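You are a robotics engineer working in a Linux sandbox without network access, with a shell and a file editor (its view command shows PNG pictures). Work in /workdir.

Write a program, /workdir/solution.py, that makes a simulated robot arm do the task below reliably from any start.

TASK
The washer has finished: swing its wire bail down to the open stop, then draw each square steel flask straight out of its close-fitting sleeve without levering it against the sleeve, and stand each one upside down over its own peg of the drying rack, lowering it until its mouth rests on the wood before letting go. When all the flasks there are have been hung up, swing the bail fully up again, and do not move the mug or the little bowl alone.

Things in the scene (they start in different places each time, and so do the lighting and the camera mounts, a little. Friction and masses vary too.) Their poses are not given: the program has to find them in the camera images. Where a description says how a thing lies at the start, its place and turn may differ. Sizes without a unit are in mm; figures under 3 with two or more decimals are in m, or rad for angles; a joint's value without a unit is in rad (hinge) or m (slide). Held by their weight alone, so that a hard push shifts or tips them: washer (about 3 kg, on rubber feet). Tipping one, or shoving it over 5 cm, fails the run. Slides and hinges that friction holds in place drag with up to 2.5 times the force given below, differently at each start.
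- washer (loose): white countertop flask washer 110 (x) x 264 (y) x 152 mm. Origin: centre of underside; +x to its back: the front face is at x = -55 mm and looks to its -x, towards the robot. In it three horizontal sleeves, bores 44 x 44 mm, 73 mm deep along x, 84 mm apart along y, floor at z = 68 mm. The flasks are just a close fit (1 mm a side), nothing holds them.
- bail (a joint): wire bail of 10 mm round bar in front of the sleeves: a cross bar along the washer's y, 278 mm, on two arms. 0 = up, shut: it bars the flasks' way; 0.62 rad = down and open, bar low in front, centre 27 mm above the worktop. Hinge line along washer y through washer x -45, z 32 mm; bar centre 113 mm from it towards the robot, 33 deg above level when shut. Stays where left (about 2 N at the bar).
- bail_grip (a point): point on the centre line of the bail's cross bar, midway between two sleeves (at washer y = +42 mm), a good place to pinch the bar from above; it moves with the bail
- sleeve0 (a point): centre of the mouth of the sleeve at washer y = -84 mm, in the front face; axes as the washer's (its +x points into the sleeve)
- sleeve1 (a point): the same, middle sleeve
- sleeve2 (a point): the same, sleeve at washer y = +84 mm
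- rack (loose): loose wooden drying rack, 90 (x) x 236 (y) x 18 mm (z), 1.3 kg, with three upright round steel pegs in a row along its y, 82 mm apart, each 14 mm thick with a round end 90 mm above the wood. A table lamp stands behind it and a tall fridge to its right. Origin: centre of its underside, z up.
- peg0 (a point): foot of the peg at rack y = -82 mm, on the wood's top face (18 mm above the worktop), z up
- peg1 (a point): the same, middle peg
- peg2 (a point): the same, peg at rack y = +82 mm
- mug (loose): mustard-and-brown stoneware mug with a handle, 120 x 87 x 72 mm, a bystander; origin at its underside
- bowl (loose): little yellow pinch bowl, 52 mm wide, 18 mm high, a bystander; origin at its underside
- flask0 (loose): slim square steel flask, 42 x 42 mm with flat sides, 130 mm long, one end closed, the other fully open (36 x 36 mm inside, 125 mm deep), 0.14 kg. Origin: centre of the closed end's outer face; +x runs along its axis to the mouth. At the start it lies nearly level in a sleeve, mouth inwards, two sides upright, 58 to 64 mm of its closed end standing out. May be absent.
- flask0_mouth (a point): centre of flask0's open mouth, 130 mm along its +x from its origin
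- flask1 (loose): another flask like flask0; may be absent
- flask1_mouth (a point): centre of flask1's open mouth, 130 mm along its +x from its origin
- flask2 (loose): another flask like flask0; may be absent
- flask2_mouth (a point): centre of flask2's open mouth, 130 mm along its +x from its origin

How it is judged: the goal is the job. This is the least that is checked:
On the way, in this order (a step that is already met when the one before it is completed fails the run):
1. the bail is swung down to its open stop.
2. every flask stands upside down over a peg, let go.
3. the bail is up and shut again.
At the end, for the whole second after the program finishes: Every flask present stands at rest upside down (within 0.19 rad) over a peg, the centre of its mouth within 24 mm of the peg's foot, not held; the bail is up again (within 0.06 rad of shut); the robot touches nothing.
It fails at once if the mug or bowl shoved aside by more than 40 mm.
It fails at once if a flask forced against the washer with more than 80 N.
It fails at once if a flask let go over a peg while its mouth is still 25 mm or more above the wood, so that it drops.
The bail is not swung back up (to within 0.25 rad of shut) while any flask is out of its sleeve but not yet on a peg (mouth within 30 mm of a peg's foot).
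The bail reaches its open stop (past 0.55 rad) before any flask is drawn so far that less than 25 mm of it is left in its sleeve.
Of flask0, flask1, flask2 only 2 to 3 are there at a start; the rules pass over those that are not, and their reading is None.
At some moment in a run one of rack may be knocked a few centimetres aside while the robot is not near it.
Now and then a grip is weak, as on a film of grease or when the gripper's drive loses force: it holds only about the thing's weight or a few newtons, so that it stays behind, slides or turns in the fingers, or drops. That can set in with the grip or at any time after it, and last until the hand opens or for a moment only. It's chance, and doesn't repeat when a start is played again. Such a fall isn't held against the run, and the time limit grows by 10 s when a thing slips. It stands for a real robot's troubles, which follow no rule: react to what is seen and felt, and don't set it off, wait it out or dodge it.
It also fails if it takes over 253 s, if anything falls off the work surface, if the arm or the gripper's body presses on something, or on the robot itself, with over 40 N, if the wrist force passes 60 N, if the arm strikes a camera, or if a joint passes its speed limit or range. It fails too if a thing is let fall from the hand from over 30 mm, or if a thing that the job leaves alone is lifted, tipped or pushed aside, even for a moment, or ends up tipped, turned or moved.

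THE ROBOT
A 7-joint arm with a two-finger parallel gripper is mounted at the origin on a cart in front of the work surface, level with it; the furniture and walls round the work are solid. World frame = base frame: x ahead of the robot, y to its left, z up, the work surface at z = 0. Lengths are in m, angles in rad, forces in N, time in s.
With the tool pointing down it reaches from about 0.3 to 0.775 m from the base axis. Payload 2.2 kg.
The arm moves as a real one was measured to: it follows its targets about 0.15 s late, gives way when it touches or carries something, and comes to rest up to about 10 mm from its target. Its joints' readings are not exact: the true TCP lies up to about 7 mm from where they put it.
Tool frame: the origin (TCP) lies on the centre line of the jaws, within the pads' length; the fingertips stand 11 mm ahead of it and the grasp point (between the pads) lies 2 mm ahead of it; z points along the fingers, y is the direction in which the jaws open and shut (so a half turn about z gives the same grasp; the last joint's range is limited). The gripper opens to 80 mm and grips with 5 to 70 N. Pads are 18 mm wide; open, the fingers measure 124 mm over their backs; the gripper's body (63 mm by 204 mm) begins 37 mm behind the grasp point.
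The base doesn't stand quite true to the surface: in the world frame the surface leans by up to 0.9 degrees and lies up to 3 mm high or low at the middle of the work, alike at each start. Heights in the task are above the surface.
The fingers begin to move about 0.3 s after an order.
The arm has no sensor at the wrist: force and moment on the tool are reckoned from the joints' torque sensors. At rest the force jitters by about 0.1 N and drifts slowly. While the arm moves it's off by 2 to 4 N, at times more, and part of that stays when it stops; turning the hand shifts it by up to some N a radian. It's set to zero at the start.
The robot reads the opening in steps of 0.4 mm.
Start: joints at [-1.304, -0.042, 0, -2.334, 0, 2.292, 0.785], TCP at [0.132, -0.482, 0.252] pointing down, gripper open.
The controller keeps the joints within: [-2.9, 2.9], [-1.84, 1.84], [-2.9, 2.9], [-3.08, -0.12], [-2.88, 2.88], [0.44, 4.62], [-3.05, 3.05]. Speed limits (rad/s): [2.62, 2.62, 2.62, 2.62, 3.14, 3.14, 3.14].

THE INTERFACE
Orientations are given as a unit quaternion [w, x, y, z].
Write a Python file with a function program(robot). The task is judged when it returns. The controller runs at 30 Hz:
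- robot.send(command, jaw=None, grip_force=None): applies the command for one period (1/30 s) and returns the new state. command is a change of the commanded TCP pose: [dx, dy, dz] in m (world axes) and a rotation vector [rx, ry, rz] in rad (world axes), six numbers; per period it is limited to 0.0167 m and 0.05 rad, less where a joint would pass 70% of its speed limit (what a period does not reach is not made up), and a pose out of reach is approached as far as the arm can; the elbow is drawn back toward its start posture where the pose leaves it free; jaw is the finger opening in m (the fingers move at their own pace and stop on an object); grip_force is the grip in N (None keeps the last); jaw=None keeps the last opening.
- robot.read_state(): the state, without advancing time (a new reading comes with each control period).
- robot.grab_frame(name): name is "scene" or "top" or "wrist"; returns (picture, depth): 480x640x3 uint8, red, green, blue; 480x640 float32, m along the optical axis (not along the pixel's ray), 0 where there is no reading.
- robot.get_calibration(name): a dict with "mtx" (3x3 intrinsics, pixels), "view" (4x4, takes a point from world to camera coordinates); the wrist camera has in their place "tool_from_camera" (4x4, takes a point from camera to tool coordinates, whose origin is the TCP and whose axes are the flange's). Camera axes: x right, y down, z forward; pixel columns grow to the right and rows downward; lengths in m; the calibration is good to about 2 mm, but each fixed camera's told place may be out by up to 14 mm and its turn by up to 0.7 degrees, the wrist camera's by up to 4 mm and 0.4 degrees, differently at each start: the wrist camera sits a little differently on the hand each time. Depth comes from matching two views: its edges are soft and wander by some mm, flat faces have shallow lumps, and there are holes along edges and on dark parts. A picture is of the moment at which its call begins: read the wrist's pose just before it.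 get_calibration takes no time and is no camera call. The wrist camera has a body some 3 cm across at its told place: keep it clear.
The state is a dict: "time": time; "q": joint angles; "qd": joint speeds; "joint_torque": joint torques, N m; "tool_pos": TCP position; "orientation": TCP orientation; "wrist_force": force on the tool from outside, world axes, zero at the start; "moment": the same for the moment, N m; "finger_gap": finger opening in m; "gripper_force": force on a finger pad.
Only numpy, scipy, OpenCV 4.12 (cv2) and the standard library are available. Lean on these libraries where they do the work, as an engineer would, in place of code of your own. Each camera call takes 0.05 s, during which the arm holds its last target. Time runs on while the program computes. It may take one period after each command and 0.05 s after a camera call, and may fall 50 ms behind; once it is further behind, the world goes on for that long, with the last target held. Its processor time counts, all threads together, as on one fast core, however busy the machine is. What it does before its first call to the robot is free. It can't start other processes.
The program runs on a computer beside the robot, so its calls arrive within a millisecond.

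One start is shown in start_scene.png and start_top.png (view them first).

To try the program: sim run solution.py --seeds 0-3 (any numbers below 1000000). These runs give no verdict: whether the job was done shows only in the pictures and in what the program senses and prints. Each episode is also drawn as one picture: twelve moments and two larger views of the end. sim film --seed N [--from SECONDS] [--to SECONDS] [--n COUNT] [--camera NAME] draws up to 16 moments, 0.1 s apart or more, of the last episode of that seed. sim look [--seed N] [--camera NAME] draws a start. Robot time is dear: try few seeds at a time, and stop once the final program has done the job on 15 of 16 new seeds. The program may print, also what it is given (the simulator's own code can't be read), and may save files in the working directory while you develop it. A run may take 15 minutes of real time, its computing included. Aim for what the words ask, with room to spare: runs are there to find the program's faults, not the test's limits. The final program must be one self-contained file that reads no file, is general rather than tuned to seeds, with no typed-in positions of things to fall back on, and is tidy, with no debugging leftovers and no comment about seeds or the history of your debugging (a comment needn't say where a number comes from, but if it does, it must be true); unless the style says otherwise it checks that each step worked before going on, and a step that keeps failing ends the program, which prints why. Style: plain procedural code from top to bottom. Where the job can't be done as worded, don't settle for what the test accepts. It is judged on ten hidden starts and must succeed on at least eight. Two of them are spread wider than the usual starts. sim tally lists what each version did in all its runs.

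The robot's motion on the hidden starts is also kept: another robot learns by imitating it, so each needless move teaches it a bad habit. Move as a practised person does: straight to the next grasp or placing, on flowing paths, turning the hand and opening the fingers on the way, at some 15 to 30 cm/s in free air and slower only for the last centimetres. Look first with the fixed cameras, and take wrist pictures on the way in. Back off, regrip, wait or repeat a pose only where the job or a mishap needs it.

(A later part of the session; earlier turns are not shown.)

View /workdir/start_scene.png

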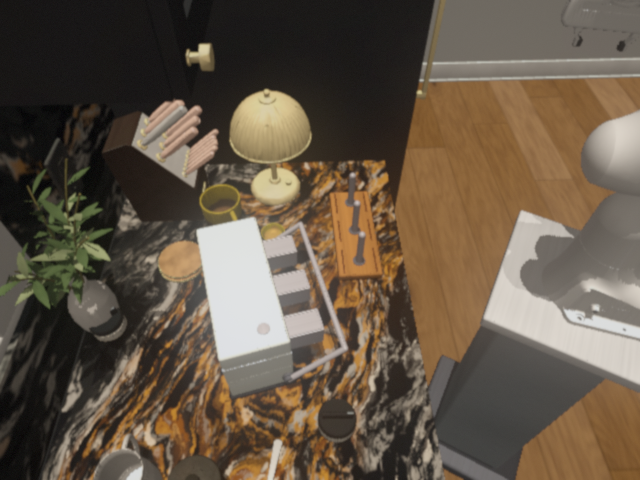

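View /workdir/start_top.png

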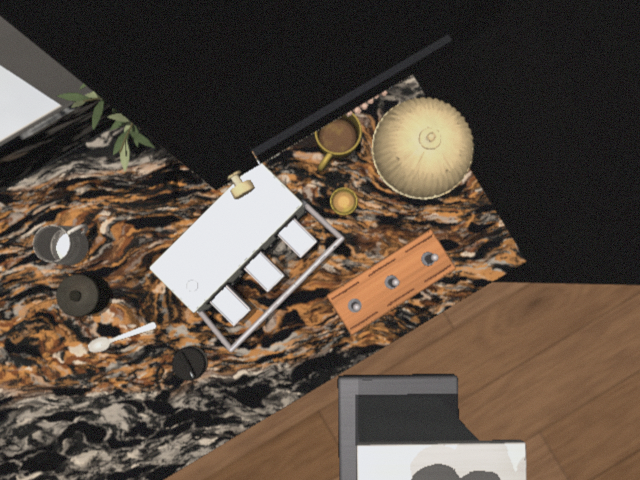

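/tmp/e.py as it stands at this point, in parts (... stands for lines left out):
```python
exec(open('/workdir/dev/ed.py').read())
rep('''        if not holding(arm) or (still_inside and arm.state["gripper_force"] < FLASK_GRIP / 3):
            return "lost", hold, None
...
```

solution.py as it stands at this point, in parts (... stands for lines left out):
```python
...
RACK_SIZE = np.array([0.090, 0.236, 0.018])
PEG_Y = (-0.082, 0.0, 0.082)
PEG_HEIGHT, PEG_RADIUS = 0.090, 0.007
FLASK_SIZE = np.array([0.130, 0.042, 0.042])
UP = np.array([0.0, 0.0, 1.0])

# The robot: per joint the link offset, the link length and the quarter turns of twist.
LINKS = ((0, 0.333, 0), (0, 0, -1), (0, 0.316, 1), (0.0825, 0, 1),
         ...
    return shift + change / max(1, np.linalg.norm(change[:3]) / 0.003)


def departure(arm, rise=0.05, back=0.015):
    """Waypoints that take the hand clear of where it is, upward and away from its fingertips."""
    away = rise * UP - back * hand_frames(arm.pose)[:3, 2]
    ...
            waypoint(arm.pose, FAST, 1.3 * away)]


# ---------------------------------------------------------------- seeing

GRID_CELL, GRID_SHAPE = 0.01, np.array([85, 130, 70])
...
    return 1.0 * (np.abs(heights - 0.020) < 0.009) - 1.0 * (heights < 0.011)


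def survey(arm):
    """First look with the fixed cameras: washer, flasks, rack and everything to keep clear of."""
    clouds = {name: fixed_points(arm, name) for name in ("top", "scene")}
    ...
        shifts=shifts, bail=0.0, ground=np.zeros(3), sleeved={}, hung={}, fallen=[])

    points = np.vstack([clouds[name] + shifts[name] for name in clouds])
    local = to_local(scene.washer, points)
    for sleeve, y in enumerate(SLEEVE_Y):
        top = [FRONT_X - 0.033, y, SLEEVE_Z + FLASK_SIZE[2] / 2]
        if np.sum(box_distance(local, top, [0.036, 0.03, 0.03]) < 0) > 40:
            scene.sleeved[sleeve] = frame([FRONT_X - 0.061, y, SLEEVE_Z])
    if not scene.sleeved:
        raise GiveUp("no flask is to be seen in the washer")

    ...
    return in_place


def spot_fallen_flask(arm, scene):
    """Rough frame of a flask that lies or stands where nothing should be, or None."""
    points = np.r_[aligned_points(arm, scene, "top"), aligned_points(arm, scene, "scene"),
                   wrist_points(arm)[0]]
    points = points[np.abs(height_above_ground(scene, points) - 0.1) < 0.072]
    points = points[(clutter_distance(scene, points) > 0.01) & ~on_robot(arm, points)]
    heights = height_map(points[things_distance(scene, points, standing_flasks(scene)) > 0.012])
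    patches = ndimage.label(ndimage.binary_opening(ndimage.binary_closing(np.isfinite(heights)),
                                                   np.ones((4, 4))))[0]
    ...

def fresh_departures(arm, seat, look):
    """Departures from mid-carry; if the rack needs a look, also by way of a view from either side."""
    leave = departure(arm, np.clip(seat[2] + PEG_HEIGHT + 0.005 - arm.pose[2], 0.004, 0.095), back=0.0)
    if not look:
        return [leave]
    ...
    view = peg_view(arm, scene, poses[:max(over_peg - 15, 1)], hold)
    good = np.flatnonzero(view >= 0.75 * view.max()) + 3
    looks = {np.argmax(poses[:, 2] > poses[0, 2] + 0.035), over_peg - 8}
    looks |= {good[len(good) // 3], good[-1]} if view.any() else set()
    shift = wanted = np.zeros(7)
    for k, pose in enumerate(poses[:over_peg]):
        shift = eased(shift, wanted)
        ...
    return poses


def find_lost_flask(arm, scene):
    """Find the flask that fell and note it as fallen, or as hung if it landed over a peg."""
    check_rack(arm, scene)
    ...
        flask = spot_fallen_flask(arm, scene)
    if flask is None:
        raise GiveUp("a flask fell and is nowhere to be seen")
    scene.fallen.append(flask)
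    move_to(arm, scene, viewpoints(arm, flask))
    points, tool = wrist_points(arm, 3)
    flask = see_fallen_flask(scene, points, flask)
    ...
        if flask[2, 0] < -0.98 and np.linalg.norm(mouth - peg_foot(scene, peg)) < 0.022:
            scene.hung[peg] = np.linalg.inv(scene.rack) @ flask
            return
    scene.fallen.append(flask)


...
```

```bash
cd /workdir && cat > /tmp/e.py <<'E'
exec(open('/workdir/dev/ed.py').read())
between('def departure(','# ---------------------------------------------------------------- seeing','''def departure(arm, rise=0.038, back=0.012):
    """Waypoints that take the hand straight up and back by this much, and then round a wide corner."""
    away = rise * UP - back * hand_frames(arm.pose)[:3, 2]
    corner = min(0.75, 0.03 / np.linalg.norm(away))
    return [waypoint(arm.pose, BRISK), waypoint(arm.pose, BRISK + 0.04, (1 - corner) * away),
            waypoint(arm.pose, FAST, (1 + corner) * away)]


''')
rep("np.clip(seat[2] + PEG_HEIGHT + 0.005 - arm.pose[2], 0.004, 0.095)","np.clip(seat[2] + PEG_HEIGHT + 0.008 - arm.pose[2], 0.004, 0.1)")
rep('''    looks |= {good[len(good) // 3], good[-1]} if view.any() else set()
''','''    if view.any():
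        looks.add(good[2 * len(good) // 3])
''')
rep('''    local = to_local(scene.washer, points)
    for sleeve, y in enumerate(SLEEVE_Y):
        top = [FRONT_X - 0.033, y, SLEEVE_Z + FLASK_SIZE[2] / 2]
        if np.sum(box_distance(local, top, [0.036, 0.03, 0.03]) < 0) > 40:
            scene.sleeved[sleeve] = frame([FRONT_X - 0.061, y, SLEEVE_Z])
''','''    spot_sleeved_flasks(scene, points)
''')
rep('def survey(arm):','''def spot_sleeved_flasks(scene, points):
    """Note roughly the flasks that stand out of the sleeves."""
    local = to_local(scene.washer, points)
    for sleeve, y in enumerate(SLEEVE_Y):
        top = [FRONT_X - 0.033, y, SLEEVE_Z + FLASK_SIZE[2] / 2]
        if np.sum(box_distance(local, top, [0.036, 0.03, 0.03]) < 0) > 40:
            scene.sleeved.setdefault(sleeve, frame([FRONT_X - STANDING_OUT, y, SLEEVE_Z]))


def survey(arm):''')
rep("FLASK_SIZE = np.array([0.130, 0.042, 0.042])\n","FLASK_SIZE = np.array([0.130, 0.042, 0.042])\nSTANDING_OUT = 0.061\n")
between('def spot_fallen_flask(','    heights = height_map(points[things_distance','''def loose_points(arm, scene):
    """What all three cameras see above the work surface, less the robot and the furniture."""
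    points = np.r_[aligned_points(arm, scene, "top"), aligned_points(arm, scene, "scene"),
                   wrist_points(arm)[0]]
    points = points[np.abs(height_above_ground(scene, points) - 0.1) < 0.072]
    return points[(clutter_distance(scene, points) > 0.01) & ~on_robot(arm, points)]


def spot_fallen_flask(scene, points):
    """Rough frame of a flask that lies or stands where nothing should be, or None."""
''')
between('def find_lost_flask(','    scene.fallen.append(flask)\n    move_to(arm, scene, viewpoints','''def step_aside(arm, scene):
    """Take the hand up and to one side, out of the fixed cameras' way."""
    bearings = np.arctan2(arm.pose[1], arm.pose[0]) + np.array([-0.7, 0.7])
    move_to(arm, scene, [np.array([0.35 * np.cos(b), 0.35 * np.sin(b), 0.32, b, 0, 0]) for b in bearings])


def find_lost_flask(arm, scene):
    """Find the flask that is not accounted for, and note it as in its sleeve, fallen or hung."""
    check_rack(arm, scene)
    for second_look in (False, True):
        if second_look:
            step_aside(arm, scene)
        points = loose_points(arm, scene)
        spot_sleeved_flasks(scene, points)
        if len(standing_flasks(scene)) >= scene.count:
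            return
        flask = spot_fallen_flask(scene, points)
        if flask is not None:
            break
    else:
        raise GiveUp("a flask fell and is nowhere to be seen")
''')
save()
E
python3 /tmp/e.py; cat > dev/t16.py <<'E'
from fake import *
from multiprocessing import Pool
def one(k):
    cv2.setNumThreads(1); o=[]
    f=S.spot_sleeved_flasks
    def g(sc,p):
        l=S.to_local(sc.washer,p); o.extend(int(np.sum(S.box_distance(l,[S.FRONT_X-.033,y,.11],[.036,.03,.03])<0)) for y in S.SLEEVE_Y); f(sc,p)
    S.spot_sleeved_flasks=g; m=S.match_rectangle; sc=[]
    def h(*a):
        r=m(*a); sc.append(r[1]); return r
    S.match_rectangle=h; S.survey(S.start_arm(Fake(k))); S.spot_sleeved_flasks=f; S.match_rectangle=m
    return o,sc
with Pool(4) as p: r=p.map(one,range(40))
print(sorted(sum([x[0] for x in r],[]))); print(np.min([x[1] for x in r],0))
E
export OMP_NUM_THREADS=1; python3 dev/t16.py; python3 dev/pt.py "range(80)" 25
```

```text
[0, 0, 0, 0, 0, 0, 0, 0, 0, 0, 0, 0, 0, 0, 0, 0, 0, 0, 0, 112, 119, 120, 120, 121, 125, 126, 126, 126, 126, 128, 130, 131, 133, 133, 133, 133, 133, 134, 135, 136, 136, 136, 137, 137, 137, 138, 138, 140, 140, 140, 141, 141, 142, 142, 143, 143, 144, 144, 145, 145, 146, 147, 148, 148, 149, 149, 149, 149, 150, 151, 152, 152, 154, 154, 154, 155, 156, 156, 157, 157, 158, 158, 159, 159, 160, 160, 160, 160, 161, 161, 162, 163, 163, 163, 164, 165, 166, 166, 166, 167, 167, 167, 169, 169, 170, 170, 170, 171, 172, 172, 173, 173, 176, 179, 179, 180, 183, 184, 187, 188]
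[0.67272025 0.71531353 0.4346377 ]
0 W [0.51 0.38] 55 R [0.47 0.14] 50
   bail (-0.042, 0.1) cost 10.7 T5.0 dx0.16 miss0.021 slack0.22@4
   sl0 lean 17 cost 10.0 [7, 12, 12, 42, 77, 268] T1.3 dx0.13 miss0.000 slack0.63@4 | peg 0 yaw 111 cost 7.0 [25, 13, 21, 16, 78, 255, 18] T4.2 dx0.13 miss0.004 slack0.60@4 [0.15 0.67 0.45]
   sl1 lean 17 cost 11.1 [7, 12, 16, 24, 78, 243] T2.6 dx0.09 miss0.008 slack0.55@4 | peg 1 yaw 175 cost 7.4 [19, 11, 26, 46, 144, 146, 18] T5.0 dx0.09 miss0.013 slack0.36@5 [0.05 0.59 0.43]
   sl2 lean 17 cost 10.2 [8, 12, 16, 55, 190, 143] T3.3 dx0.09 miss0.011 slack0.35@4 | peg 2 yaw 119 cost 5.8 [25, 18, 28, 30, 147, 179, 18] T4.3 dx0.07 miss0.004 slack0.36@4 [0.00 0.43 0.26]
   shut (0.08, 1, 0.3) cost 78.1 [-5, 14, 57, 32, 79, 192] T3.3 dx0.09 miss0.008 slack0.43@4
1 W [0.5  0.35] 27 R [0.5  0.04] 16
   bail (0.0, 0.1) cost 9.5 T5.1 dx0.11 miss0.021 slack0.21@4
   sl0 lean 17 cost 10.8 [8, 12, 13, 58, 132, 199] T1.4 dx0.07 miss0.001 slack0.43@4 | peg 0 yaw 139 cost 8.3 [25, 12, 22, 38, 164, 150, 19] T4.8 dx0.05 miss0.006 slack0.28@4 [0.11 0.59 0.41]
   sl2 lean 17 cost 12.3 [8, 12, 16, 47, 151, 177] T3.3 dx0.09 miss0.013 slack0.51@4 | peg 1 yaw 139 cost 7.8 [25, 12, 22, 46, 193, 164, 19] T4.9 dx0.07 miss0.007 slack0.41@4 [0.02 0.39 0.29]
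   shut (-0.042, 1, 0.3) cost 78.4 [-5, 14, 24, 52, 139, 168] T3.2 dx0.09 miss0.005 slack0.36@4
2 W [0.53 0.39] 33 R [0.48 0.08] 47
   bail (-0.042, 0.2) cost 9.4 T5.0 dx0.11 miss0.022 slack0.21@4
   sl0 lean 25 cost 8.3 [7, 12, 22, 56, 86, 226] T1.4 dx0.07 miss0.000 slack0.52@4 | peg 1 yaw 89 cost 6.2 [25, 13, 39, 29, 86, 184, 20] T4.2 dx0.07 miss0.004 slack0.39@4 [0.11 0.63 0.43]
   sl1 lean 25 cost 8.9 [8, 12, 25, 37, 110, 242] T2.6 dx0.08 miss0.004 slack0.55@4 | peg 2 yaw 81 cost 6.0 [22, 43, 40, 29, 121, 183, 20] T4.2 dx0.07 miss0.003 slack0.39@4 [0.03 0.56 0.26]
   shut (0.0, 1, 0.3) cost 76.2 [-5, 14, 61, 37, 75, 222] T3.2 dx0.11 miss0.005 slack0.52@4
3 W [0.57 0.36] 36 R [0.51 0.02] 40
   bail (-0.042, 0.2) cost 9.7 T5.0 dx0.13 miss0.019 slack0.26@4
   sl0 lean 33 cost 8.5 [7, 12, 20, 56, 89, 215] T1.5 dx0.08 miss0.001 slack0.48@4 | peg 0 yaw 156 cost 8.1 [25, 20, 20, 58, 75, 194, 20] T5.0 dx0.07 miss0.010 slack0.38@5 [0.15 0.65 0.44]
   sl1 lean 25 cost 11.3 [7, 9, 23, 57, 75, 218] T3.3 dx0.09 miss0.019 slack0.38@5 | peg 1 yaw 164 cost 7.6 [25, 19, 27, 55, 140, 166, 20] T5.1 dx0.09 miss0.011 slack0.26@5 [0.06 0.44 0.27]
   sl2 lean 25 cost 10.1 [8, 12, 23, 57, 140, 166] T3.5 dx0.09 miss0.020 slack0.26@5 | peg 2 yaw 76 cost 5.9 [22, 40, 44, 30, 90, 196, 20] T4.2 dx0.09 miss0.003 slack0.43@4 [0.00 0.29 0.36]
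   shut (0.042, 1, 0.3) cost 76.5 [-5, 14, 59, 38, 119, 233] T3.3 dx0.12 miss0.005 slack0.56@4
4 W [0.48 0.33] 23 R [0.5  0.04] 8
   bail (-0.042, 0.1) cost 10.0 T4.9 dx0.08 miss0.017 slack0.21@4
   sl0 lean 10 cost 12.0 [7, 13, 14, 48, 131, 158] T1.3 dx0.07 miss0.001 slack0.28@4 | peg 0 yaw 135 cost 9.7 [25, 5, 21, 29, 153, 134, 16] T4.9 dx0.06 miss0.005 slack0.23@4 [0.09 0.41 0.30]
   sl1 lean 10 cost 12.8 [7, 13, 14, 37, 151, 169] T3.1 dx0.11 miss0.008 slack0.45@4 | peg 1 yaw 167 cost 7.8 [20, 14, 21, 72, 173, 124, 16] T5.4 dx0.08 miss0.012 slack0.21@5 [0.04 0.40 0.27]
   sl2 lean 10 cost 15.5 [8, 13, 14, 49, 179, 140] T3.6 dx0.14 miss0.015 slack0.22@5 | peg 2 yaw 175 cost 10.2 [19, 4, 19, 69, 193, 132, 15] T5.5 dx0.11 miss0.013 slack0.25@5 [0.00 0.31 0.29]
   shut (0.08, 1, 0.3) cost 79.2 [-5, 10, 57, 55, 139, 139] T3.7 dx0.09 miss0.008 slack0.25@5
5 W [0.53 0.41] 48 R [0.51 0.09] -10
   bail (0.0, 0.2) cost 8.2 T5.1 dx0.13 miss0.025 slack0.21@4
   sl0 lean 17 cost 8.3 [8, 12, 18, 59, 124, 256] T1.4 dx0.12 miss0.000 slack0.60@4 | peg 0 yaw 112 cost 7.2 [21, 11, 23, 37, 105, 227, 19] T4.3 dx0.14 miss0.004 slack0.61@4 [0.09 0.49 0.30]
   sl2 lean 25 cost 9.6 [8, 12, 25, 45, 121, 232] T2.7 dx0.08 miss0.006 slack0.58@4 | peg 1 yaw 112 cost 6.2 [25, 19, 26, 53, 128, 190, 20] T4.4 dx0.08 miss0.004 slack0.41@4 [0.02 0.45 0.30]
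   shut (0.0, 1, 0.3) cost 76.3 [-5, 14, 29, 55, 115, 242] T3.1 dx0.12 miss0.005 slack0.59@4
6 W [0.54 0.3 ] 19 R [0.48 0.01] 38
   bail (-0.042, 0.2) cost 9.6 T4.8 dx0.08 miss0.016 slack0.20@4
   sl0 lean 17 cost 11.7 [7, 12, 14, 56, 112, 176] T1.4 dx0.07 miss0.001 slack0.40@4 | peg 0 yaw 155 cost 9.4 [25, 11, 14, 35, 124, 149, 16] T5.2 dx0.06 miss0.012 slack0.28@5 [0.15 0.67 0.40]
   sl1 lean 17 cost 13.0 [7, 12, 14, 43, 131, 175] T3.6 dx0.08 miss0.021 slack0.28@5 | peg 1 yaw 163 cost 8.0 [25, 11, 26, 47, 167, 115, 20] T5.3 dx0.07 miss0.011 slack0.27@5 [0.05 0.57 0.42]
   sl2 lean 17 cost 11.5 [8, 12, 14, 56, 148, 128] T3.7 dx0.11 miss0.022 slack0.27@5 | peg 2 yaw 107 cost 6.4 [25, 20, 28, 36, 181, 184, 20] T4.6 dx0.09 miss0.006 slack0.46@4 [0.00 0.50 0.41]
   shut (0.0, 1, 0.3) cost 78.2 [-5, 14, 55, 39, 98, 185] T3.1 dx0.09 miss0.005 slack0.42@4
7 W [0.55 0.32] 6 R [0.48 0.04] 52
   bail (-0.042, 0.2) cost 9.9 T5.0 dx0.08 miss0.020 slack0.23@4
   sl0 lean 25 cost 12.9 [6, 12, 20, 56, 113, 177] T1.5 dx0.07 miss0.001 slack0.23@7 | peg 0 yaw 166 cost 11.0 [25, 23, 13, 47, 82, 139, 19] T6.1 dx0.05 miss0.022 slack0.11@5 [0.10 0.42 0.26]
   sl1 lean 17 cost 13.5 [7, 12, 16, 58, 87, 199] T3.9 dx0.11 miss0.029 slack0.11@5 | peg 1 yaw 166 cost 9.2 [25, 16, 9, 37, 181, 126, 18] T5.5 dx0.09 miss0.013 slack0.26@5 [0.03 0.34 0.30]
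   sl2 lean 17 cost 12.2 [8, 12, 11, 46, 113, 139] T3.9 dx0.16 miss0.026 slack0.26@5 | peg 2 yaw 118 cost 6.8 [25, 20, 30, 59, 163, 182, 19] T4.8 dx0.14 miss0.006 slack0.54@4 [0.00 0.37 0.26]
   shut (-0.042, 1, 0.3) cost 78.2 [-4, 14, 57, 55, 85, 187] T3.2 dx0.09 miss0.004 slack0.46@4
8 W [0.59 0.4 ] 27 R [0.49 0.01] 21
   bail (-0.042, 0.2) cost 10.1 T5.2 dx0.12 miss0.022 slack0.24@4
   sl0 lean 33 cost 8.2 [7, 12, 20, 56, 86, 220] T1.5 dx0.08 miss0.001 slack0.55@4 | peg 0 yaw 139 cost 7.0 [25, 28, 23, 60, 86, 183, 19] T4.8 dx0.09 miss0.008 slack0.50@4 [0.09 0.46 0.27]
   sl1 lean 17 cost 10.6 [8, 12, 16, 59, 132, 182] T3.1 dx0.14 miss0.009 slack0.54@4 | peg 2 yaw 107 cost 6.1 [25, 40, 30, 43, 99, 253, 19] T4.5 dx0.14 miss0.004 slack0.62@4 [0.02 0.31 0.25]
   shut (-0.042, 1, 0.3) cost 78.2 [-5, 14, 57, 55, 80, 258] T3.2 dx0.14 miss0.005 slack0.68@4
9 W [0.51 0.36] 28 R [0.46 0.03] 23
   bail (-0.042, 0.2) cost 9.5 T5.0 dx0.08 miss0.020 slack0.22@4
   sl0 lean 17 cost 9.9 [7, 12, 16, 56, 118, 189] T1.4 dx0.08 miss0.001 slack0.43@4 | peg 0 yaw 148 cost 7.7 [25, 11, 27, 39, 166, 138, 20] T5.0 dx0.07 miss0.008 slack0.34@4 [0.14 0.62 0.38]
   sl1 lean 17 cost 12.4 [7, 12, 16, 48, 168, 148] T3.3 dx0.09 miss0.016 slack0.39@4 | peg 1 yaw 140 cost 7.5 [25, 14, 16, 39, 192, 130, 20] T4.8 dx0.07 miss0.005 slack0.37@4 [0.05 0.51 0.40]
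   sl2 lean 17 cost 10.7 [8, 12, 16, 49, 156, 134] T3.2 dx0.11 miss0.008 slack0.39@4 | peg 2 yaw 108 cost 6.3 [25, 22, 30, 31, 166, 184, 20] T4.5 dx0.09 miss0.005 slack0.45@4 [0.00 0.32 0.31]
   shut (0.0, 1, 0.3) cost 78.2 [-5, 14, 57, 34, 108, 194] T3.2 dx0.10 miss0.005 slack0.43@4
10 W [0.48 0.31] 16 R [0.54 0.03] 31
   bail (-0.042, 0.1) cost 10.7 T4.9 dx0.07 miss0.017 slack0.19@4
   sl0 lean 10 cost 15.2 [7, 13, 12, 48, 121, 147] T1.4 dx0.07 miss0.001 slack0.31@4 | peg 1 yaw -160 cost 11.6 [25, 23, 19, 79, 46, 107, 14] T5.7 dx0.04 miss0.010 slack0.17@5 [0.07 0.38 0.27]
   sl1 lean 10 cost 14.3 [8, 13, 13, 39, 46, 194] T3.9 dx0.10 miss0.012 slack0.17@5 | peg 2 yaw -152 cost 10.0 [14, 16, 19, 79, 98, 136, 14] T5.6 dx0.07 miss0.011 slack0.18@5 [0.02 0.36 0.28]
   shut (0.08, 1, 0.3) cost 81.6 [-5, 14, 42, 55, 98, 168] T5.9 dx0.08 miss0.016 slack0.18@5
11 W [0.53 0.36] 36 R [0.47 0.06] 45
   bail (-0.042, 0.2) cost 9.0 T5.0 dx0.11 miss0.018 slack0.22@4
   sl0 lean 25 cost 8.9 [7, 12, 22, 56, 89, 226] T1.4 dx0.07 miss0.000 slack0.50@4 | peg 0 yaw 164 cost 7.7 [25, 17, 24, 51, 89, 183, 20] T5.1 dx0.06 miss0.013 slack0.21@5 [0.11 0.43 0.26]
   sl1 lean 17 cost 11.1 [7, 12, 19, 59, 114, 182] T3.4 dx0.08 miss0.020 slack0.21@5 | peg 1 yaw 108 cost 6.8 [25, 14, 19, 39, 115, 193, 18] T4.4 dx0.09 miss0.004 slack0.40@4 [0.04 0.54 0.45]
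   sl2 lean 17 cost 9.5 [8, 12, 19, 48, 128, 219] T2.7 dx0.09 miss0.005 slack0.49@4 | peg 2 yaw 100 cost 6.0 [25, 40, 31, 44, 132, 195, 18] T4.3 dx0.09 miss0.004 slack0.42@4 [0.00 0.53 0.40]
   shut (0.042, 1, 0.3) cost 78.3 [-5, 14, 60, 49, 92, 209] T3.2 dx0.11 miss0.006 slack0.48@4
12 W [0.57 0.38] 41 R [0.47 0.1 ] -9
   bail (0.042, 0.2) cost 9.6 T5.2 dx0.12 miss0.025 slack0.19@4
   sl0 lean 17 cost 11.4 [8, 12, 14, 56, 135, 252] T1.5 dx0.12 miss0.000 slack0.60@4 | peg 0 yaw 113 cost 10.7 [3, 12, 20, 37, 146, 196, 21] T4.4 dx0.14 miss0.005 slack0.59@4 [0.12 0.63 0.41]
   sl2 lean 25 cost 9.5 [8, 12, 22, 45, 140, 202] T2.8 dx0.07 miss0.006 slack0.51@4 | peg 1 yaw 113 cost 6.0 [25, 19, 24, 53, 138, 202, 20] T4.4 dx0.09 miss0.004 slack0.45@4 [0.03 0.50 0.30]
   shut (0.042, 1, 0.3) cost 76.2 [-5, 14, 26, 55, 120, 243] T3.1 dx0.12 miss0.005 slack0.59@4
13 W [0.58 0.36] 41 R [0.42 0.13] 38
   bail (-0.042, 0.2) cost 9.5 T5.0 dx0.15 miss0.020 slack0.22@4
   sl0 lean 25 cost 7.5 [7, 12, 21, 44, 65, 258] T1.4 dx0.09 miss0.001 slack0.60@4 | peg 0 yaw 89 cost 6.4 [25, 18, 37, 52, 77, 238, 20] T4.2 dx0.11 miss0.004 slack0.56@4 [0.07 0.39 0.26]
   sl1 lean 25 cost 8.6 [8, 12, 23, 57, 80, 276] T2.5 dx0.08 miss0.006 slack0.66@4 | peg 2 yaw 81 cost 5.7 [25, 33, 44, 34, 80, 212, 20] T4.1 dx0.09 miss0.007 slack0.48@4 [0.02 0.32 0.26]
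   shut (0.112, 1, 0.3) cost 76.4 [-5, 14, 59, 42, 33, 233] T3.3 dx0.12 miss0.006 slack0.56@4
14 W [0.46 0.36] 49 R [0.49 0.11] -64
   bail (-0.042, 0.2) cost 9.2 T4.8 dx0.10 miss0.020 slack0.19@4
   sl0 lean 41 cost 13.9 [7, 5, 21, 52, 108, 176] T1.9 dx0.08 miss0.004 slack0.36@4 | peg 2 yaw 145 cost 11.5 [25, 3, 23, 30, 107, 119, 20] T4.8 dx0.03 miss0.015 slack0.23@4 [0.13 0.65 0.26]
   sl1 lean 10 cost 13.1 [7, 11, 10, 43, 156, 215] T2.7 dx0.11 miss0.004 slack0.46@4 | peg 1 yaw 145 cost 8.6 [20, 7, 17, 38, 120, 159, 17] T4.7 dx0.08 miss0.005 slack0.29@4 [0.04 0.41 0.31]
   sl2 lean 10 cost 11.1 [8, 13, 10, 39, 120, 171] T2.9 dx0.09 miss0.005 slack0.32@4 | peg 0 yaw 129 cost 6.5 [17, 26, 17, 79, 141, 137, 20] T4.5 dx0.07 miss0.004 slack0.24@4 [0.00 0.32 0.26]
   shut (0.08, 1, 0.3) cost 78.5 [-5, 14, 53, 55, 139, 138] T3.3 dx0.08 miss0.007 slack0.27@4
15 W [0.56 0.37] 20 R [0.45 0.12] 49
   bail (0.0, 0.2) cost 8.4 T5.2 dx0.10 miss0.024 slack0.22@4
   sl0 lean 17 cost 9.0 [8, 12, 14, 59, 82, 206] T1.4 dx0.08 miss0.000 slack0.51@4 | peg 1 yaw 108 cost 6.9 [19, 12, 26, 36, 102, 188, 17] T4.6 dx0.09 miss0.004 slack0.45@4 [0.07 0.38 0.28]
   sl2 lean 25 cost 9.5 [8, 12, 22, 39, 121, 273] T3.0 dx0.11 miss0.012 slack0.72@4 | peg 2 yaw 76 cost 6.1 [25, 36, 42, 32, 109, 227, 20] T4.2 dx0.11 miss0.007 slack0.58@4 [0.02 0.32 0.24]
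   shut (0.042, 1, 0.3) cost 76.2 [-5, 14, 45, 37, 54, 246] T3.2 dx0.13 miss0.004 slack0.64@4
16 W [0.46 0.33] 52 R [ 0.54 -0.  ] 18
   bail (-0.042, 0.2) cost 9.5 T4.7 dx0.11 miss0.016 slack0.21@4
   sl0 lean 17 cost 10.0 [7, 12, 15, 56, 111, 183] T1.3 dx0.09 miss0.000 slack0.36@4 | peg 0 yaw 148 cost 7.8 [14, 11, 28, 45, 102, 190, 12] T4.7 dx0.08 miss0.008 slack0.38@4 [0.17 0.70 0.43]
   sl1 lean 41 cost 13.5 [7, 11, 34, 53, 102, 191] T3.9 dx0.09 miss0.024 slack0.37@5 | peg 1 yaw 148 cost 8.7 [25, 21, 44, 78, 123, 141, 20] T5.5 dx0.05 miss0.044 slack0.23@4 [0.05 0.50 0.41]
   sl2 lean 10 cost 12.9 [8, 13, 8, 49, 129, 152] T2.8 dx0.08 miss0.006 slack0.26@4 | peg 2 yaw 156 cost 7.9 [25, 27, 15, 60, 183, 125, 17] T4.8 dx0.05 miss0.006 slack0.18@4 [0.00 0.47 0.42]
   shut (-0.042, 1, 0.3) cost 78.6 [-5, 14, 49, 55, 115, 155] T3.5 dx0.07 miss0.008 slack0.35@4
17 W [0.55 0.33] 5 R [0.52 0.03] 15
   bail (-0.042, 0.2) cost 10.3 T5.1 dx0.08 miss0.021 slack0.22@4
   sl0 lean 25 cost 10.0 [6, 12, 18, 56, 112, 167] T1.6 dx0.07 miss0.001 slack0.27@7 | peg 0 yaw 141 cost 8.0 [25, 18, 29, 56, 124, 150, 20] T5.6 dx0.06 miss0.017 slack0.20@7 [0.15 0.54 0.24]
   sl1 lean 25 cost 12.2 [7, 12, 22, 57, 124, 197] T3.8 dx0.08 miss0.018 slack0.47@7 | peg 1 yaw 141 cost 7.3 [25, 18, 29, 44, 172, 182, 20] T5.3 dx0.08 miss0.011 slack0.37@7 [0.03 0.32 0.24]
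   sl2 lean 25 cost 11.8 [8, 12, 22, 50, 136, 184] T3.6 dx0.13 miss0.017 slack0.55@4 | peg 2 yaw 165 cost 7.5 [24, 16, 44, 81, 129, 169, 17] T5.5 dx0.12 miss0.012 slack0.48@4 [0.00 0.32 0.25]
   shut (-0.042, 1, 0.3) cost 76.7 [-5, 14, 57, 55, 137, 165] T3.6 dx0.10 miss0.004 slack0.46@4
18 W [0.56 0.36] 26 R [0.46 0.03] 27
   bail (-0.042, 0.2) cost 9.9 T5.0 dx0.11 miss0.019 slack0.21@4
   sl0 lean 25 cost 9.1 [7, 12, 19, 56, 87, 226] T1.4 dx0.07 miss0.000 slack0.53@4 | peg 0 yaw 146 cost 7.7 [25, 14, 21, 51, 87, 160, 20] T4.9 dx0.07 miss0.008 slack0.39@4 [0.09 0.39 0.25]
   sl1 lean 25 cost 10.6 [6, 12, 21, 57, 132, 159] T3.4 dx0.08 miss0.010 slack0.44@4 | peg 1 yaw 74 cost 6.0 [25, 18, 42, 29, 112, 189, 20] T4.2 dx0.08 miss0.003 slack0.41@4 [0.04 0.49 0.31]
   sl2 lean 25 cost 9.3 [8, 12, 21, 33, 125, 251] T2.6 dx0.09 miss0.009 slack0.63@4 | peg 2 yaw 74 cost 5.9 [25, 43, 40, 30, 104, 205, 20] T4.2 dx0.09 miss0.006 slack0.48@4 [0.00 0.33 0.25]
   shut (0.0, 1, 0.3) cost 76.3 [-5, 14, 58, 38, 82, 227] T3.2 dx0.12 miss0.005 slack0.54@4
19 W [0.47 0.32] 16 R [0.49 0.02] 13
   bail (-0.042, 0.1) cost 11.2 T4.9 dx0.07 miss0.017 slack0.18@4
   sl0 lean 10 cost 15.5 [7, 13, 11, 48, 121, 142] T1.4 dx0.07 miss0.001 slack0.29@4 | peg 0 yaw 144 cost 11.5 [25, 5, 18, 34, 149, 101, 15] T5.1 dx0.04 miss0.008 slack0.17@4 [0.10 0.40 0.26]
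   sl1 lean 10 cost 15.4 [7, 13, 11, 41, 149, 158] T3.4 dx0.10 miss0.011 slack0.42@4 | peg 1 yaw 168 cost 9.1 [21, 10, 18, 66, 166, 113, 15] T5.5 dx0.07 miss0.014 slack0.15@5 [0.03 0.33 0.26]
   sl2 lean 25 cost 17.0 [8, 12, 25, 57, 163, 133] T4.3 dx0.08 miss0.026 slack0.16@5 | peg 2 yaw 176 cost 11.9 [18, 0, 45, 60, 180, 124, 20] T5.9 dx0.07 miss0.015 slack0.17@7 [0.00 0.29 0.31]
   shut (0.08, 1, 0.3) cost 78.5 [-4, 4, 59, 55, 124, 134] T3.7 dx0.08 miss0.008 slack0.19@5
20 W [0.57 0.37] 34 R [0.46 0.11] 47
   bail (-0.042, 0.2) cost 9.2 T5.0 dx0.13 miss0.020 slack0.27@4
   sl1 lean 25 cost 7.6 [7, 12, 22, 52, 63, 225] T1.3 dx0.08 miss0.000 slack0.51@4 | peg 1 yaw 98 cost 5.8 [25, 18, 39, 55, 79, 204, 20] T4.3 dx0.09 miss0.004 slack0.46@4 [0.07 0.36 0.25]
   sl2 lean 25 cost 8.8 [8, 12, 23, 57, 122, 235] T2.7 dx0.08 miss0.005 slack0.53@4 | peg 2 yaw 74 cost 5.9 [22, 38, 44, 31, 116, 208, 20] T4.1 dx0.09 miss0.003 slack0.47@4 [0.02 0.31 0.25]
   shut (0.08, 1, 0.3) cost 76.3 [-5, 14, 46, 39, 57, 245] T3.3 dx0.13 miss0.005 slack0.60@4
< truncated lines 120-322 >
..., 31, 119, 235, 20] T4.7 dx0.11 miss0.010 slack0.59@4 [0.00 0.49 0.43]
   shut (-0.042, 1, 0.3) cost 57.2 [-5, 14, 37, 53, 137, 203] T2.9 dx0.10 miss0.002 slack0.50@4
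58 W [0.56 0.36] 26 R [0.45 0.07] 27
   bail (-0.042, 0.2) cost 9.9 T5.0 dx0.11 miss0.019 slack0.21@4
   sl0 lean 25 cost 9.2 [7, 12, 19, 53, 74, 226] T1.4 dx0.07 miss0.000 slack0.53@4 | peg 0 yaw 90 cost 7.7 [25, 9, 20, 33, 74, 180, 20] T4.3 dx0.07 miss0.005 slack0.39@4 [0.15 0.56 0.35]
   sl1 lean 25 cost 9.8 [6, 9, 21, 38, 104, 241] T2.7 dx0.08 miss0.007 slack0.57@4 | peg 1 yaw 82 cost 5.8 [25, 18, 32, 40, 104, 189, 20] T4.2 dx0.08 miss0.003 slack0.41@4 [0.05 0.51 0.35]
   sl2 lean 25 cost 9.2 [8, 12, 21, 44, 119, 252] T2.7 dx0.09 miss0.009 slack0.64@4 | peg 2 yaw 74 cost 5.8 [25, 43, 40, 27, 106, 207, 20] T4.2 dx0.09 miss0.005 slack0.48@4 [0.00 0.33 0.28]
   shut (0.0, 1, 0.3) cost 76.2 [-5, 14, 58, 36, 54, 228] T3.2 dx0.12 miss0.005 slack0.54@4
59 W [0.47 0.32] 16 R [ 0.46 -0.  ] 13
   bail (-0.042, 0.1) cost 11.2 T4.9 dx0.07 miss0.017 slack0.18@4
   sl0 lean 10 cost 14.6 [7, 13, 11, 48, 121, 142] T1.4 dx0.07 miss0.001 slack0.29@4 | peg 0 yaw 136 cost 11.4 [25, 6, 18, 24, 155, 101, 16] T5.0 dx0.04 miss0.006 slack0.17@4 [0.15 0.53 0.27]
   sl1 lean 17 cost 14.7 [7, 12, 17, 31, 151, 132] T3.5 dx0.06 miss0.013 slack0.35@4 | peg 1 yaw 136 cost 9.1 [25, 12, 22, 35, 200, 110, 18] T5.2 dx0.05 miss0.012 slack0.24@4 [0.03 0.35 0.26]
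   sl2 lean 17 cost 12.0 [8, 12, 17, 38, 200, 128] T3.4 dx0.09 miss0.013 slack0.38@4 | peg 2 yaw 168 cost 7.5 [24, 21, 31, 87, 202, 89, 18] T5.5 dx0.07 miss0.011 slack0.24@4 [0.00 0.30 0.25]
   shut (0.08, 1, 0.3) cost 79.0 [-5, 14, 58, 55, 129, 96] T3.6 dx0.09 miss0.005 slack0.22@4
60 W [0.57 0.37] 34 R [0.45 0.14] 47
   bail (-0.042, 0.2) cost 9.2 T5.0 dx0.13 miss0.020 slack0.27@4
   sl1 lean 25 cost 7.6 [7, 12, 22, 48, 63, 225] T1.3 dx0.08 miss0.000 slack0.51@4 | peg 1 yaw 98 cost 5.7 [25, 18, 39, 52, 71, 204, 20] T4.3 dx0.09 miss0.004 slack0.46@4 [0.07 0.41 0.30]
   sl2 lean 25 cost 8.8 [8, 12, 23, 56, 106, 235] T2.6 dx0.08 miss0.004 slack0.53@4 | peg 2 yaw 74 cost 5.8 [22, 38, 43, 29, 106, 208, 20] T4.1 dx0.09 miss0.002 slack0.47@4 [0.02 0.38 0.31]
   shut (0.08, 1, 0.3) cost 76.3 [-5, 14, 46, 37, 40, 245] T3.3 dx0.13 miss0.005 slack0.60@4
61 W [0.52 0.35] 44 R [0.41 0.16] 41
   bail (0.0, 0.1) cost 11.3 T5.0 dx0.14 miss0.018 slack0.22@4
   sl0 lean 17 cost 10.7 [8, 4, 15, 36, 83, 223] T1.4 dx0.10 miss0.001 slack0.48@4 | peg 0 yaw 164 cost 7.9 [12, 12, 23, 38, 35, 131, 18] T5.0 dx0.10 miss0.007 slack0.33@4 [0.14 0.65 0.30]
   sl2 lean 17 cost 11.5 [8, 12, 15, 46, 26, 128] T3.3 dx0.08 miss0.012 slack0.32@4 | peg 2 yaw 116 cost 6.7 [20, 11, 31, 31, 93, 162, 18] T4.4 dx0.06 miss0.004 slack0.31@4 [0.02 0.33 0.27]
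   shut (0.112, 1, 0.3) cost 78.2 [-5, 14, 57, 23, 57, 177] T3.2 dx0.10 miss0.007 slack0.39@4
62 W [0.58 0.36] 31 R [0.46 0.01] 2
   bail (-0.042, 0.2) cost 8.9 T5.0 dx0.12 miss0.020 slack0.25@4
   sl1 lean 25 cost 8.1 [6, 12, 24, 56, 108, 249] T1.4 dx0.08 miss0.000 slack0.60@4 | peg 0 yaw 127 cost 6.7 [25, 18, 31, 55, 133, 136, 20] T4.7 dx0.09 miss0.004 slack0.40@4 [0.10 0.57 0.38]
   sl2 lean 17 cost 10.3 [8, 12, 18, 59, 176, 139] T2.9 dx0.12 miss0.007 slack0.41@4 | peg 2 yaw 95 cost 6.1 [25, 40, 31, 44, 87, 229, 18] T4.3 dx0.12 miss0.004 slack0.55@4 [0.02 0.46 0.38]
   shut (0.0, 1, 0.3) cost 78.3 [-5, 14, 59, 49, 90, 243] T3.2 dx0.12 miss0.006 slack0.59@4
63 W [0.51 0.39] 58 R [0.41 0.07] 13
   bail (-0.042, 0.2) cost 10.0 T5.0 dx0.16 miss0.019 slack0.27@4
   sl0 lean 25 cost 7.5 [6, 12, 18, 56, 66, 258] T1.4 dx0.10 miss0.000 slack0.60@4 | peg 0 yaw 66 cost 6.4 [25, 18, 34, 36, 114, 251, 20] T4.0 dx0.11 miss0.007 slack0.59@4 [0.17 0.74 0.47]
   sl1 lean 33 cost 10.1 [6, 12, 30, 34, 114, 245] T2.9 dx0.08 miss0.018 slack0.56@4 | peg 1 yaw 26 cost 7.2 [18, 19, 56, 21, 82, 220, 20] T4.6 dx0.07 miss0.019 slack0.47@4 [0.06 0.63 0.47]
   sl2 lean 17 cost 9.6 [8, 12, 13, 26, 82, 232] T2.2 dx0.09 miss0.004 slack0.51@4 | peg 2 yaw 114 cost 5.8 [25, 40, 28, 50, 186, 180, 19] T4.3 dx0.07 miss0.005 slack0.36@4 [0.00 0.48 0.41]
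   shut (0.08, 1, 0.3) cost 78.3 [-5, 14, 55, 54, 73, 184] T3.4 dx0.09 miss0.008 slack0.42@4
64 W [0.57 0.39] 36 R [0.48 0.1 ] 27
   bail (-0.042, 0.2) cost 9.7 T5.1 dx0.13 miss0.021 slack0.26@4
   sl0 lean 25 cost 8.5 [7, 12, 22, 48, 76, 248] T1.3 dx0.09 miss0.000 slack0.57@4 | peg 0 yaw 148 cost 7.4 [25, 13, 23, 53, 76, 180, 18] T4.8 dx0.10 miss0.007 slack0.52@4 [0.10 0.44 0.33]
   sl1 lean 25 cost 10.7 [7, 12, 26, 57, 121, 178] T3.2 dx0.08 miss0.007 slack0.51@4 | peg 1 yaw 148 cost 6.6 [25, 15, 23, 47, 121, 159, 21] T4.8 dx0.10 miss0.006 slack0.47@4 [0.03 0.38 0.32]
   sl2 lean 25 cost 9.5 [8, 12, 26, 57, 141, 161] T3.1 dx0.09 miss0.006 slack0.48@4 | peg 2 yaw 84 cost 5.7 [25, 43, 46, 27, 100, 221, 20] T4.2 dx0.10 miss0.003 slack0.51@4 [0.00 0.32 0.27]
   shut (0.042, 1, 0.3) cost 76.2 [-5, 14, 61, 36, 75, 256] T3.2 dx0.13 miss0.005 slack0.63@4
65 W [0.5  0.36] 42 R [0.53 0.02] 45
   bail (0.0, 0.1) cost 9.5 T5.0 dx0.12 miss0.021 slack0.20@4
   sl0 lean 25 cost 11.0 [8, 12, 12, 57, 136, 209] T1.6 dx0.06 miss0.001 slack0.45@4 | peg 1 yaw 162 cost 8.3 [25, 14, 18, 50, 137, 165, 20] T5.0 dx0.05 miss0.016 slack0.33@5 [0.08 0.45 0.28]
   sl2 lean 17 cost 11.3 [8, 12, 17, 59, 146, 173] T3.3 dx0.07 miss0.012 slack0.33@5 | peg 2 yaw 114 cost 6.8 [25, 32, 28, 34, 146, 153, 18] T4.4 dx0.06 miss0.004 slack0.30@4 [0.02 0.31 0.26]
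   shut (0.042, 1, 0.3) cost 78.4 [-5, 14, 58, 36, 138, 175] T3.2 dx0.09 miss0.006 slack0.38@4
66 W [0.47 0.32] 50 R [0.42 0.08] 51
   bail (0.0, 0.1) cost 9.4 T4.8 dx0.10 miss0.019 slack0.20@4
   sl0 lean 17 cost 9.2 [8, 12, 11, 49, 90, 179] T1.5 dx0.08 miss0.001 slack0.34@4 | peg 1 yaw 114 cost 6.8 [19, 14, 19, 29, 187, 188, 18] T4.3 dx0.07 miss0.007 slack0.37@4 [0.10 0.56 0.40]
   sl2 lean 10 cost 11.2 [8, 13, 10, 35, 193, 153] T2.6 dx0.08 miss0.004 slack0.26@4 | peg 2 yaw 122 cost 7.3 [25, 34, 16, 43, 102, 126, 19] T4.5 dx0.05 miss0.004 slack0.19@4 [0.02 0.48 0.39]
   shut (0.112, 1, 0.3) cost 78.7 [-5, 14, 33, 43, 102, 115] T3.3 dx0.07 miss0.008 slack0.20@4
67 W [0.55 0.4 ] 44 R [0.44 0.08] 23
   bail (-0.042, 0.2) cost 9.2 T5.1 dx0.14 miss0.021 slack0.25@4
   sl0 lean 41 cost 7.6 [7, 13, 23, 56, 34, 218] T1.6 dx0.09 miss0.002 slack0.50@4 | peg 0 yaw 92 cost 6.8 [25, 20, 26, 33, 33, 196, 20] T4.2 dx0.07 miss0.003 slack0.47@4 [0.11 0.47 0.30]
   sl1 lean 25 cost 9.1 [6, 12, 26, 53, 113, 258] T2.3 dx0.09 miss0.004 slack0.63@4 | peg 1 yaw 52 cost 5.9 [25, 19, 47, 30, 73, 205, 20] T4.0 dx0.09 miss0.004 slack0.46@4 [0.04 0.43 0.34]
   sl2 lean 25 cost 8.7 [8, 12, 26, 33, 91, 254] T2.4 dx0.09 miss0.003 slack0.59@4 | peg 2 yaw 76 cost 5.6 [25, 43, 45, 29, 114, 195, 20] T4.1 dx0.09 miss0.002 slack0.43@4 [0.00 0.40 0.27]
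   shut (0.08, 1, 0.3) cost 76.5 [-5, 14, 61, 37, 83, 234] T3.4 dx0.12 miss0.006 slack0.56@4
68 W [0.52 0.37] 24 R [0.44 0.04] 38
   bail (-0.042, 0.2) cost 8.7 T5.0 dx0.08 miss0.020 slack0.21@4
   sl1 lean 17 cost 9.0 [7, 12, 18, 56, 95, 192] T1.4 dx0.09 miss0.001 slack0.46@4 | peg 1 yaw 104 cost 6.9 [25, 16, 17, 37, 130, 168, 18] T4.5 dx0.07 miss0.006 slack0.42@4 [0.07 0.37 0.34]
   sl2 lean 17 cost 9.9 [8, 12, 18, 47, 130, 229] T2.8 dx0.13 miss0.008 slack0.66@4 | peg 2 yaw 88 cost 6.2 [25, 40, 33, 33, 132, 206, 18] T4.3 dx0.11 miss0.005 slack0.51@4 [0.02 0.61 0.27]
   shut (-0.042, 1, 0.3) cost 78.2 [-5, 14, 59, 39, 61, 195] T3.2 dx0.10 miss0.006 slack0.44@4
69 W [0.53 0.39] 52 R [0.44 0.12] 45
   bail (0.0, 0.2) cost 8.1 T5.1 dx0.14 miss0.021 slack0.21@4
   sl0 lean 41 cost 7.2 [9, 13, 23, 57, 37, 249] T1.7 dx0.09 miss0.003 slack0.57@4 | peg 1 yaw 44 cost 5.2 [25, 23, 71, 35, 36, 211, 20] T3.9 dx0.09 miss0.007 slack0.51@4 [0.13 0.63 0.42]
   sl2 lean 25 cost 8.8 [8, 12, 23, 55, 91, 236] T2.2 dx0.07 miss0.004 slack0.53@4 | peg 2 yaw 84 cost 6.2 [25, 38, 42, 27, 130, 174, 20] T4.1 dx0.06 miss0.003 slack0.36@4 [0.03 0.51 0.42]
   shut (0.08, 1, 0.3) cost 76.4 [-5, 14, 59, 35, 49, 212] T3.4 dx0.10 miss0.007 slack0.49@4
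70 W [0.53 0.37] 48 R [0.45 0.03] 26
   bail (0.0, 0.2) cost 8.0 T5.0 dx0.13 miss0.023 slack0.21@4
   sl0 lean 33 cost 7.2 [9, 12, 23, 57, 77, 234] T1.6 dx0.08 miss0.002 slack0.53@4 | peg 1 yaw 72 cost 6.3 [25, 24, 52, 33, 76, 203, 20] T4.0 dx0.08 miss0.005 slack0.46@4 [0.10 0.57 0.36]
   sl2 lean 17 cost 8.9 [8, 12, 19, 36, 136, 211] T2.2 dx0.08 miss0.004 slack0.45@4 | peg 2 yaw 96 cost 5.8 [25, 40, 32, 28, 136, 184, 19] T4.2 dx0.08 miss0.004 slack0.38@4 [0.03 0.48 0.37]
   shut (0.08, 1, 0.3) cost 78.4 [-5, 14, 60, 34, 107, 201] T3.3 dx0.10 miss0.007 slack0.46@4
71 W [0.55 0.36] 37 R [0.49 0.01] 19
   bail (-0.042, 0.2) cost 9.3 T5.0 dx0.12 miss0.019 slack0.24@4
   sl1 lean 25 cost 8.5 [6, 12, 22, 56, 118, 234] T1.4 dx0.07 miss0.000 slack0.52@4 | peg 0 yaw 141 cost 6.9 [25, 19, 27, 53, 58, 169, 20] T4.8 dx0.07 miss0.007 slack0.38@4 [0.08 0.40 0.26]
   sl2 lean 25 cost 10.3 [8, 12, 24, 57, 67, 177] T3.2 dx0.08 miss0.009 slack0.52@4 | peg 2 yaw 93 cost 6.0 [25, 43, 45, 38, 119, 179, 20] T4.2 dx0.07 miss0.003 slack0.38@4 [0.02 0.31 0.31]
   shut (0.042, 1, 0.3) cost 76.3 [-5, 14, 59, 43, 122, 217] T3.2 dx0.11 miss0.005 slack0.51@4
72 W [0.56 0.4 ] 32 R [0.46 0.07] 45
   bail (-0.042, 0.2) cost 10.0 T5.1 dx0.12 miss0.021 slack0.23@4
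   sl0 lean 33 cost 8.6 [7, 12, 20, 56, 51, 212] T1.4 dx0.08 miss0.000 slack0.50@4 | peg 0 yaw 160 cost 7.9 [25, 30, 18, 58, 51, 184, 20] T5.1 dx0.08 miss0.010 slack0.41@5 [0.10 0.42 0.30]
   sl1 lean 25 cost 10.5 [7, 12, 23, 57, 119, 181] T3.4 dx0.08 miss0.012 slack0.41@5 | peg 1 yaw 96 cost 6.3 [25, 18, 39, 48, 111, 215, 20] T4.3 dx0.09 miss0.003 slack0.49@4 [0.04 0.37 0.27]
   sl2 lean 25 cost 9.2 [8, 12, 23, 57, 124, 282] T2.6 dx0.11 miss0.006 slack0.69@4 | peg 2 yaw 64 cost 5.8 [19, 27, 44, 35, 87, 229, 20] T4.1 dx0.11 miss0.003 slack0.53@4 [0.00 0.34 0.27]
   shut (0.0, 1, 0.3) cost 76.4 [-4, 14, 59, 42, 52, 253] T3.3 dx0.13 miss0.005 slack0.63@4
73 W [0.5  0.32] 19 R [0.46 0.01] 19
   bail (-0.042, 0.1) cost 10.3 T4.9 dx0.10 miss0.017 slack0.19@4
   sl0 lean 10 cost 11.7 [7, 13, 11, 48, 130, 172] T1.3 dx0.08 miss0.000 slack0.33@4 | peg 0 yaw 147 cost 9.5 [25, 5, 21, 31, 161, 123, 17] T5.1 dx0.07 miss0.009 slack0.27@4 [0.11 0.43 0.29]
   sl1 lean 10 cost 14.3 [7, 13, 11, 38, 151, 132] T3.4 dx0.12 miss0.012 slack0.34@4 | peg 1 yaw 139 cost 8.9 [25, 7, 17, 35, 163, 120, 17] T5.0 dx0.09 miss0.006 slack0.34@4 [0.04 0.33 0.26]
   sl2 lean 17 cost 11.2 [8, 12, 17, 43, 151, 123] T3.4 dx0.10 miss0.011 slack0.36@4 | peg 2 yaw 139 cost 6.8 [25, 21, 34, 70, 195, 124, 19] T4.9 dx0.08 miss0.007 slack0.37@4 [0.00 0.29 0.26]
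   shut (0.042, 1, 0.3) cost 78.4 [-5, 14, 59, 55, 137, 129] T3.2 dx0.09 miss0.004 slack0.39@4
74 W [0.53 0.4 ] 39 R [ 0.52 -0.  ] -11
   bail (-0.042, 0.2) cost 9.9 T5.1 dx0.12 miss0.020 slack0.21@4
   sl0 lean 25 cost 7.8 [7, 12, 20, 56, 137, 225] T1.3 dx0.07 miss0.000 slack0.50@4 | peg 0 yaw 111 cost 6.3 [25, 19, 24, 53, 137, 204, 20] T4.4 dx0.08 miss0.004 slack0.46@4 [0.10 0.41 0.32]
   sl1 lean 25 cost 10.4 [7, 12, 24, 54, 140, 211] T2.7 dx0.08 miss0.005 slack0.58@4 | peg 1 yaw 127 cost 6.5 [25, 16, 44, 63, 140, 192, 20] T4.5 dx0.09 miss0.004 slack0.42@4 [0.03 0.37 0.24]
   sl2 lean 25 cost 10.0 [8, 12, 24, 57, 140, 201] T2.9 dx0.09 miss0.007 slack0.59@4 | peg 2 yaw 111 cost 6.4 [25, 30, 42, 42, 103, 196, 20] T4.5 dx0.08 miss0.004 slack0.43@4 [0.00 0.29 0.28]
   shut (-0.042, 1, 0.3) cost 76.2 [-5, 14, 60, 46, 139, 235] T3.1 dx0.12 miss0.005 slack0.57@4
75 W [0.48 0.33] 41 R [0.55 0.02] 20
   bail (-0.042, 0.2) cost 8.5 T4.7 dx0.09 miss0.018 slack0.20@4
   sl0 lean 10 cost 13.9 [7, 13, 14, 49, 136, 172] T1.3 dx0.07 miss0.001 slack0.33@4 | peg 0 yaw 161 cost 11.6 [14, 2, 20, 52, 75, 177, 17] T5.1 dx0.10 miss0.018 slack0.09@5 [0.11 0.41 0.26]
   sl1 lean 10 cost 17.1 [7, 9, 14, 49, 88, 180] T3.3 dx0.10 miss0.011 slack0.09@5 | peg 1 yaw 145 cost 10.0 [5, 5, 20, 39, 129, 152, 13] T4.8 dx0.08 miss0.006 slack0.27@4 [0.03 0.32 0.24]
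   sl2 lean 10 cost 12.9 [8, 13, 14, 41, 129, 172] T3.0 dx0.09 miss0.007 slack0.32@4 | peg 2 yaw 169 cost 8.5 [25, 10, 18, 65, 173, 145, 16] T5.2 dx0.07 miss0.010 slack0.25@4 [0.00 0.28 0.24]
   shut (0.08, 1, 0.3) cost 78.9 [-5, 14, 52, 55, 139, 140] T3.5 dx0.09 miss0.007 slack0.27@4
76 W [0.48 0.33] 41 R [ 0.48 -0.01] 41
   bail (-0.042, 0.2) cost 8.5 T4.7 dx0.08 miss0.018 slack0.19@4
   sl1 lean 17 cost 14.6 [7, 12, 18, 56, 137, 169] T1.4 dx0.05 miss0.001 slack0.32@4 | peg 1 yaw 105 cost 12.2 [25, 15, 17, 24, 129, 128, 18] T4.6 dx0.02 miss0.012 slack0.21@4 [0.07 0.38 0.26]
   sl2 lean 10 cost 10.9 [8, 13, 13, 30, 129, 202] T2.6 dx0.09 miss0.004 slack0.41@4 | peg 2 yaw 121 cost 6.9 [25, 37, 20, 50, 118, 141, 19] T4.5 dx0.06 miss0.004 slack0.24@4 [0.02 0.31 0.26]
   shut (0.08, 1, 0.3) cost 78.5 [-5, 14, 56, 50, 118, 138] T3.3 dx0.09 miss0.006 slack0.27@4
77 W [0.57 0.37] 42 R [0.5  0.01] 47
   bail (-0.042, 0.2) cost 9.2 T5.0 dx0.15 miss0.021 slack0.21@4
   sl0 lean 41 cost 8.6 [7, 13, 23, 56, 69, 226] T1.7 dx0.10 miss0.002 slack0.52@4 | peg 0 yaw 162 cost 7.8 [25, 16, 28, 56, 38, 204, 20] T5.0 dx0.08 miss0.009 slack0.35@5 [0.14 0.55 0.25]
   sl1 lean 25 cost 10.6 [7, 12, 27, 57, 38, 213] T3.3 dx0.08 miss0.014 slack0.35@5 | peg 1 yaw 114 cost 6.9 [25, 23, 20, 47, 134, 214, 20] T4.4 dx0.09 miss0.006 slack0.48@4 [0.03 0.33 0.28]
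   sl2 lean 25 cost 9.3 [8, 12, 23, 57, 140, 223] T2.7 dx0.08 miss0.005 slack0.61@4 | peg 2 yaw 66 cost 5.8 [24, 27, 47, 44, 99, 198, 20] T4.2 dx0.09 miss0.004 slack0.44@4 [0.00 0.48 0.42]
   shut (0.08, 1, 0.3) cost 76.7 [-5, 14, 63, 50, 134, 237] T3.4 dx0.12 miss0.005 slack0.57@4
78 W [0.49 0.31] 45 R [0.47 0.01] 31
   bail (0.042, 0.1) cost 10.7 T4.9 dx0.09 miss0.020 slack0.21@4
   sl0 lean 17 cost 10.7 [7, 12, 12, 48, 139, 172] T1.6 dx0.08 miss0.001 slack0.33@4 | peg 0 yaw 149 cost 7.9 [9, 13, 17, 35, 138, 164, 19] T4.8 dx0.07 miss0.008 slack0.38@4 [0.10 0.39 0.29]
   sl1 lean 10 cost 14.1 [7, 13, 10, 44, 145, 156] T3.1 dx0.11 miss0.008 slack0.37@4 | peg 1 yaw 157 cost 8.7 [25, 5, 16, 40, 169, 104, 19] T5.0 dx0.09 miss0.008 slack0.27@4 [0.04 0.34 0.35]
   sl2 lean 10 cost 11.6 [8, 13, 10, 48, 151, 109] T3.2 dx0.09 miss0.010 slack0.26@4 | peg 2 yaw 125 cost 6.5 [25, 37, 16, 46, 115, 138, 19] T4.5 dx0.07 miss0.004 slack0.23@4 [0.00 0.36 0.29]
   shut (0.08, 1, 0.3) cost 78.4 [-5, 14, 53, 46, 115, 134] T3.3 dx0.08 miss0.008 slack0.25@4
79 W [0.51 0.36] 28 R [0.51 0.01] 37
   bail (-0.042, 0.2) cost 9.1 T5.0 dx0.08 miss0.019 slack0.21@4
   sl1 lean 17 cost 10.1 [7, 12, 16, 56, 150, 182] T1.4 dx0.08 miss0.001 slack0.42@4 | peg 1 yaw 156 cost 8.0 [25, 14, 18, 41, 165, 147, 20] T5.1 dx0.06 miss0.009 slack0.36@4 [0.07 0.37 0.25]
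   sl2 lean 17 cost 11.1 [8, 12, 16, 50, 151, 160] T3.5 dx0.10 miss0.018 slack0.43@4 | peg 2 yaw 116 cost 6.6 [25, 20, 31, 30, 175, 177, 20] T4.6 dx0.08 miss0.006 slack0.44@4 [0.02 0.48 0.32]
   shut (-0.042, 1, 0.3) cost 78.2 [-5, 14, 58, 33, 132, 182] T3.2 dx0.10 miss0.005 slack0.40@4
infeasible [] of 80 mean cost 18.94 T/flask 7.01
```

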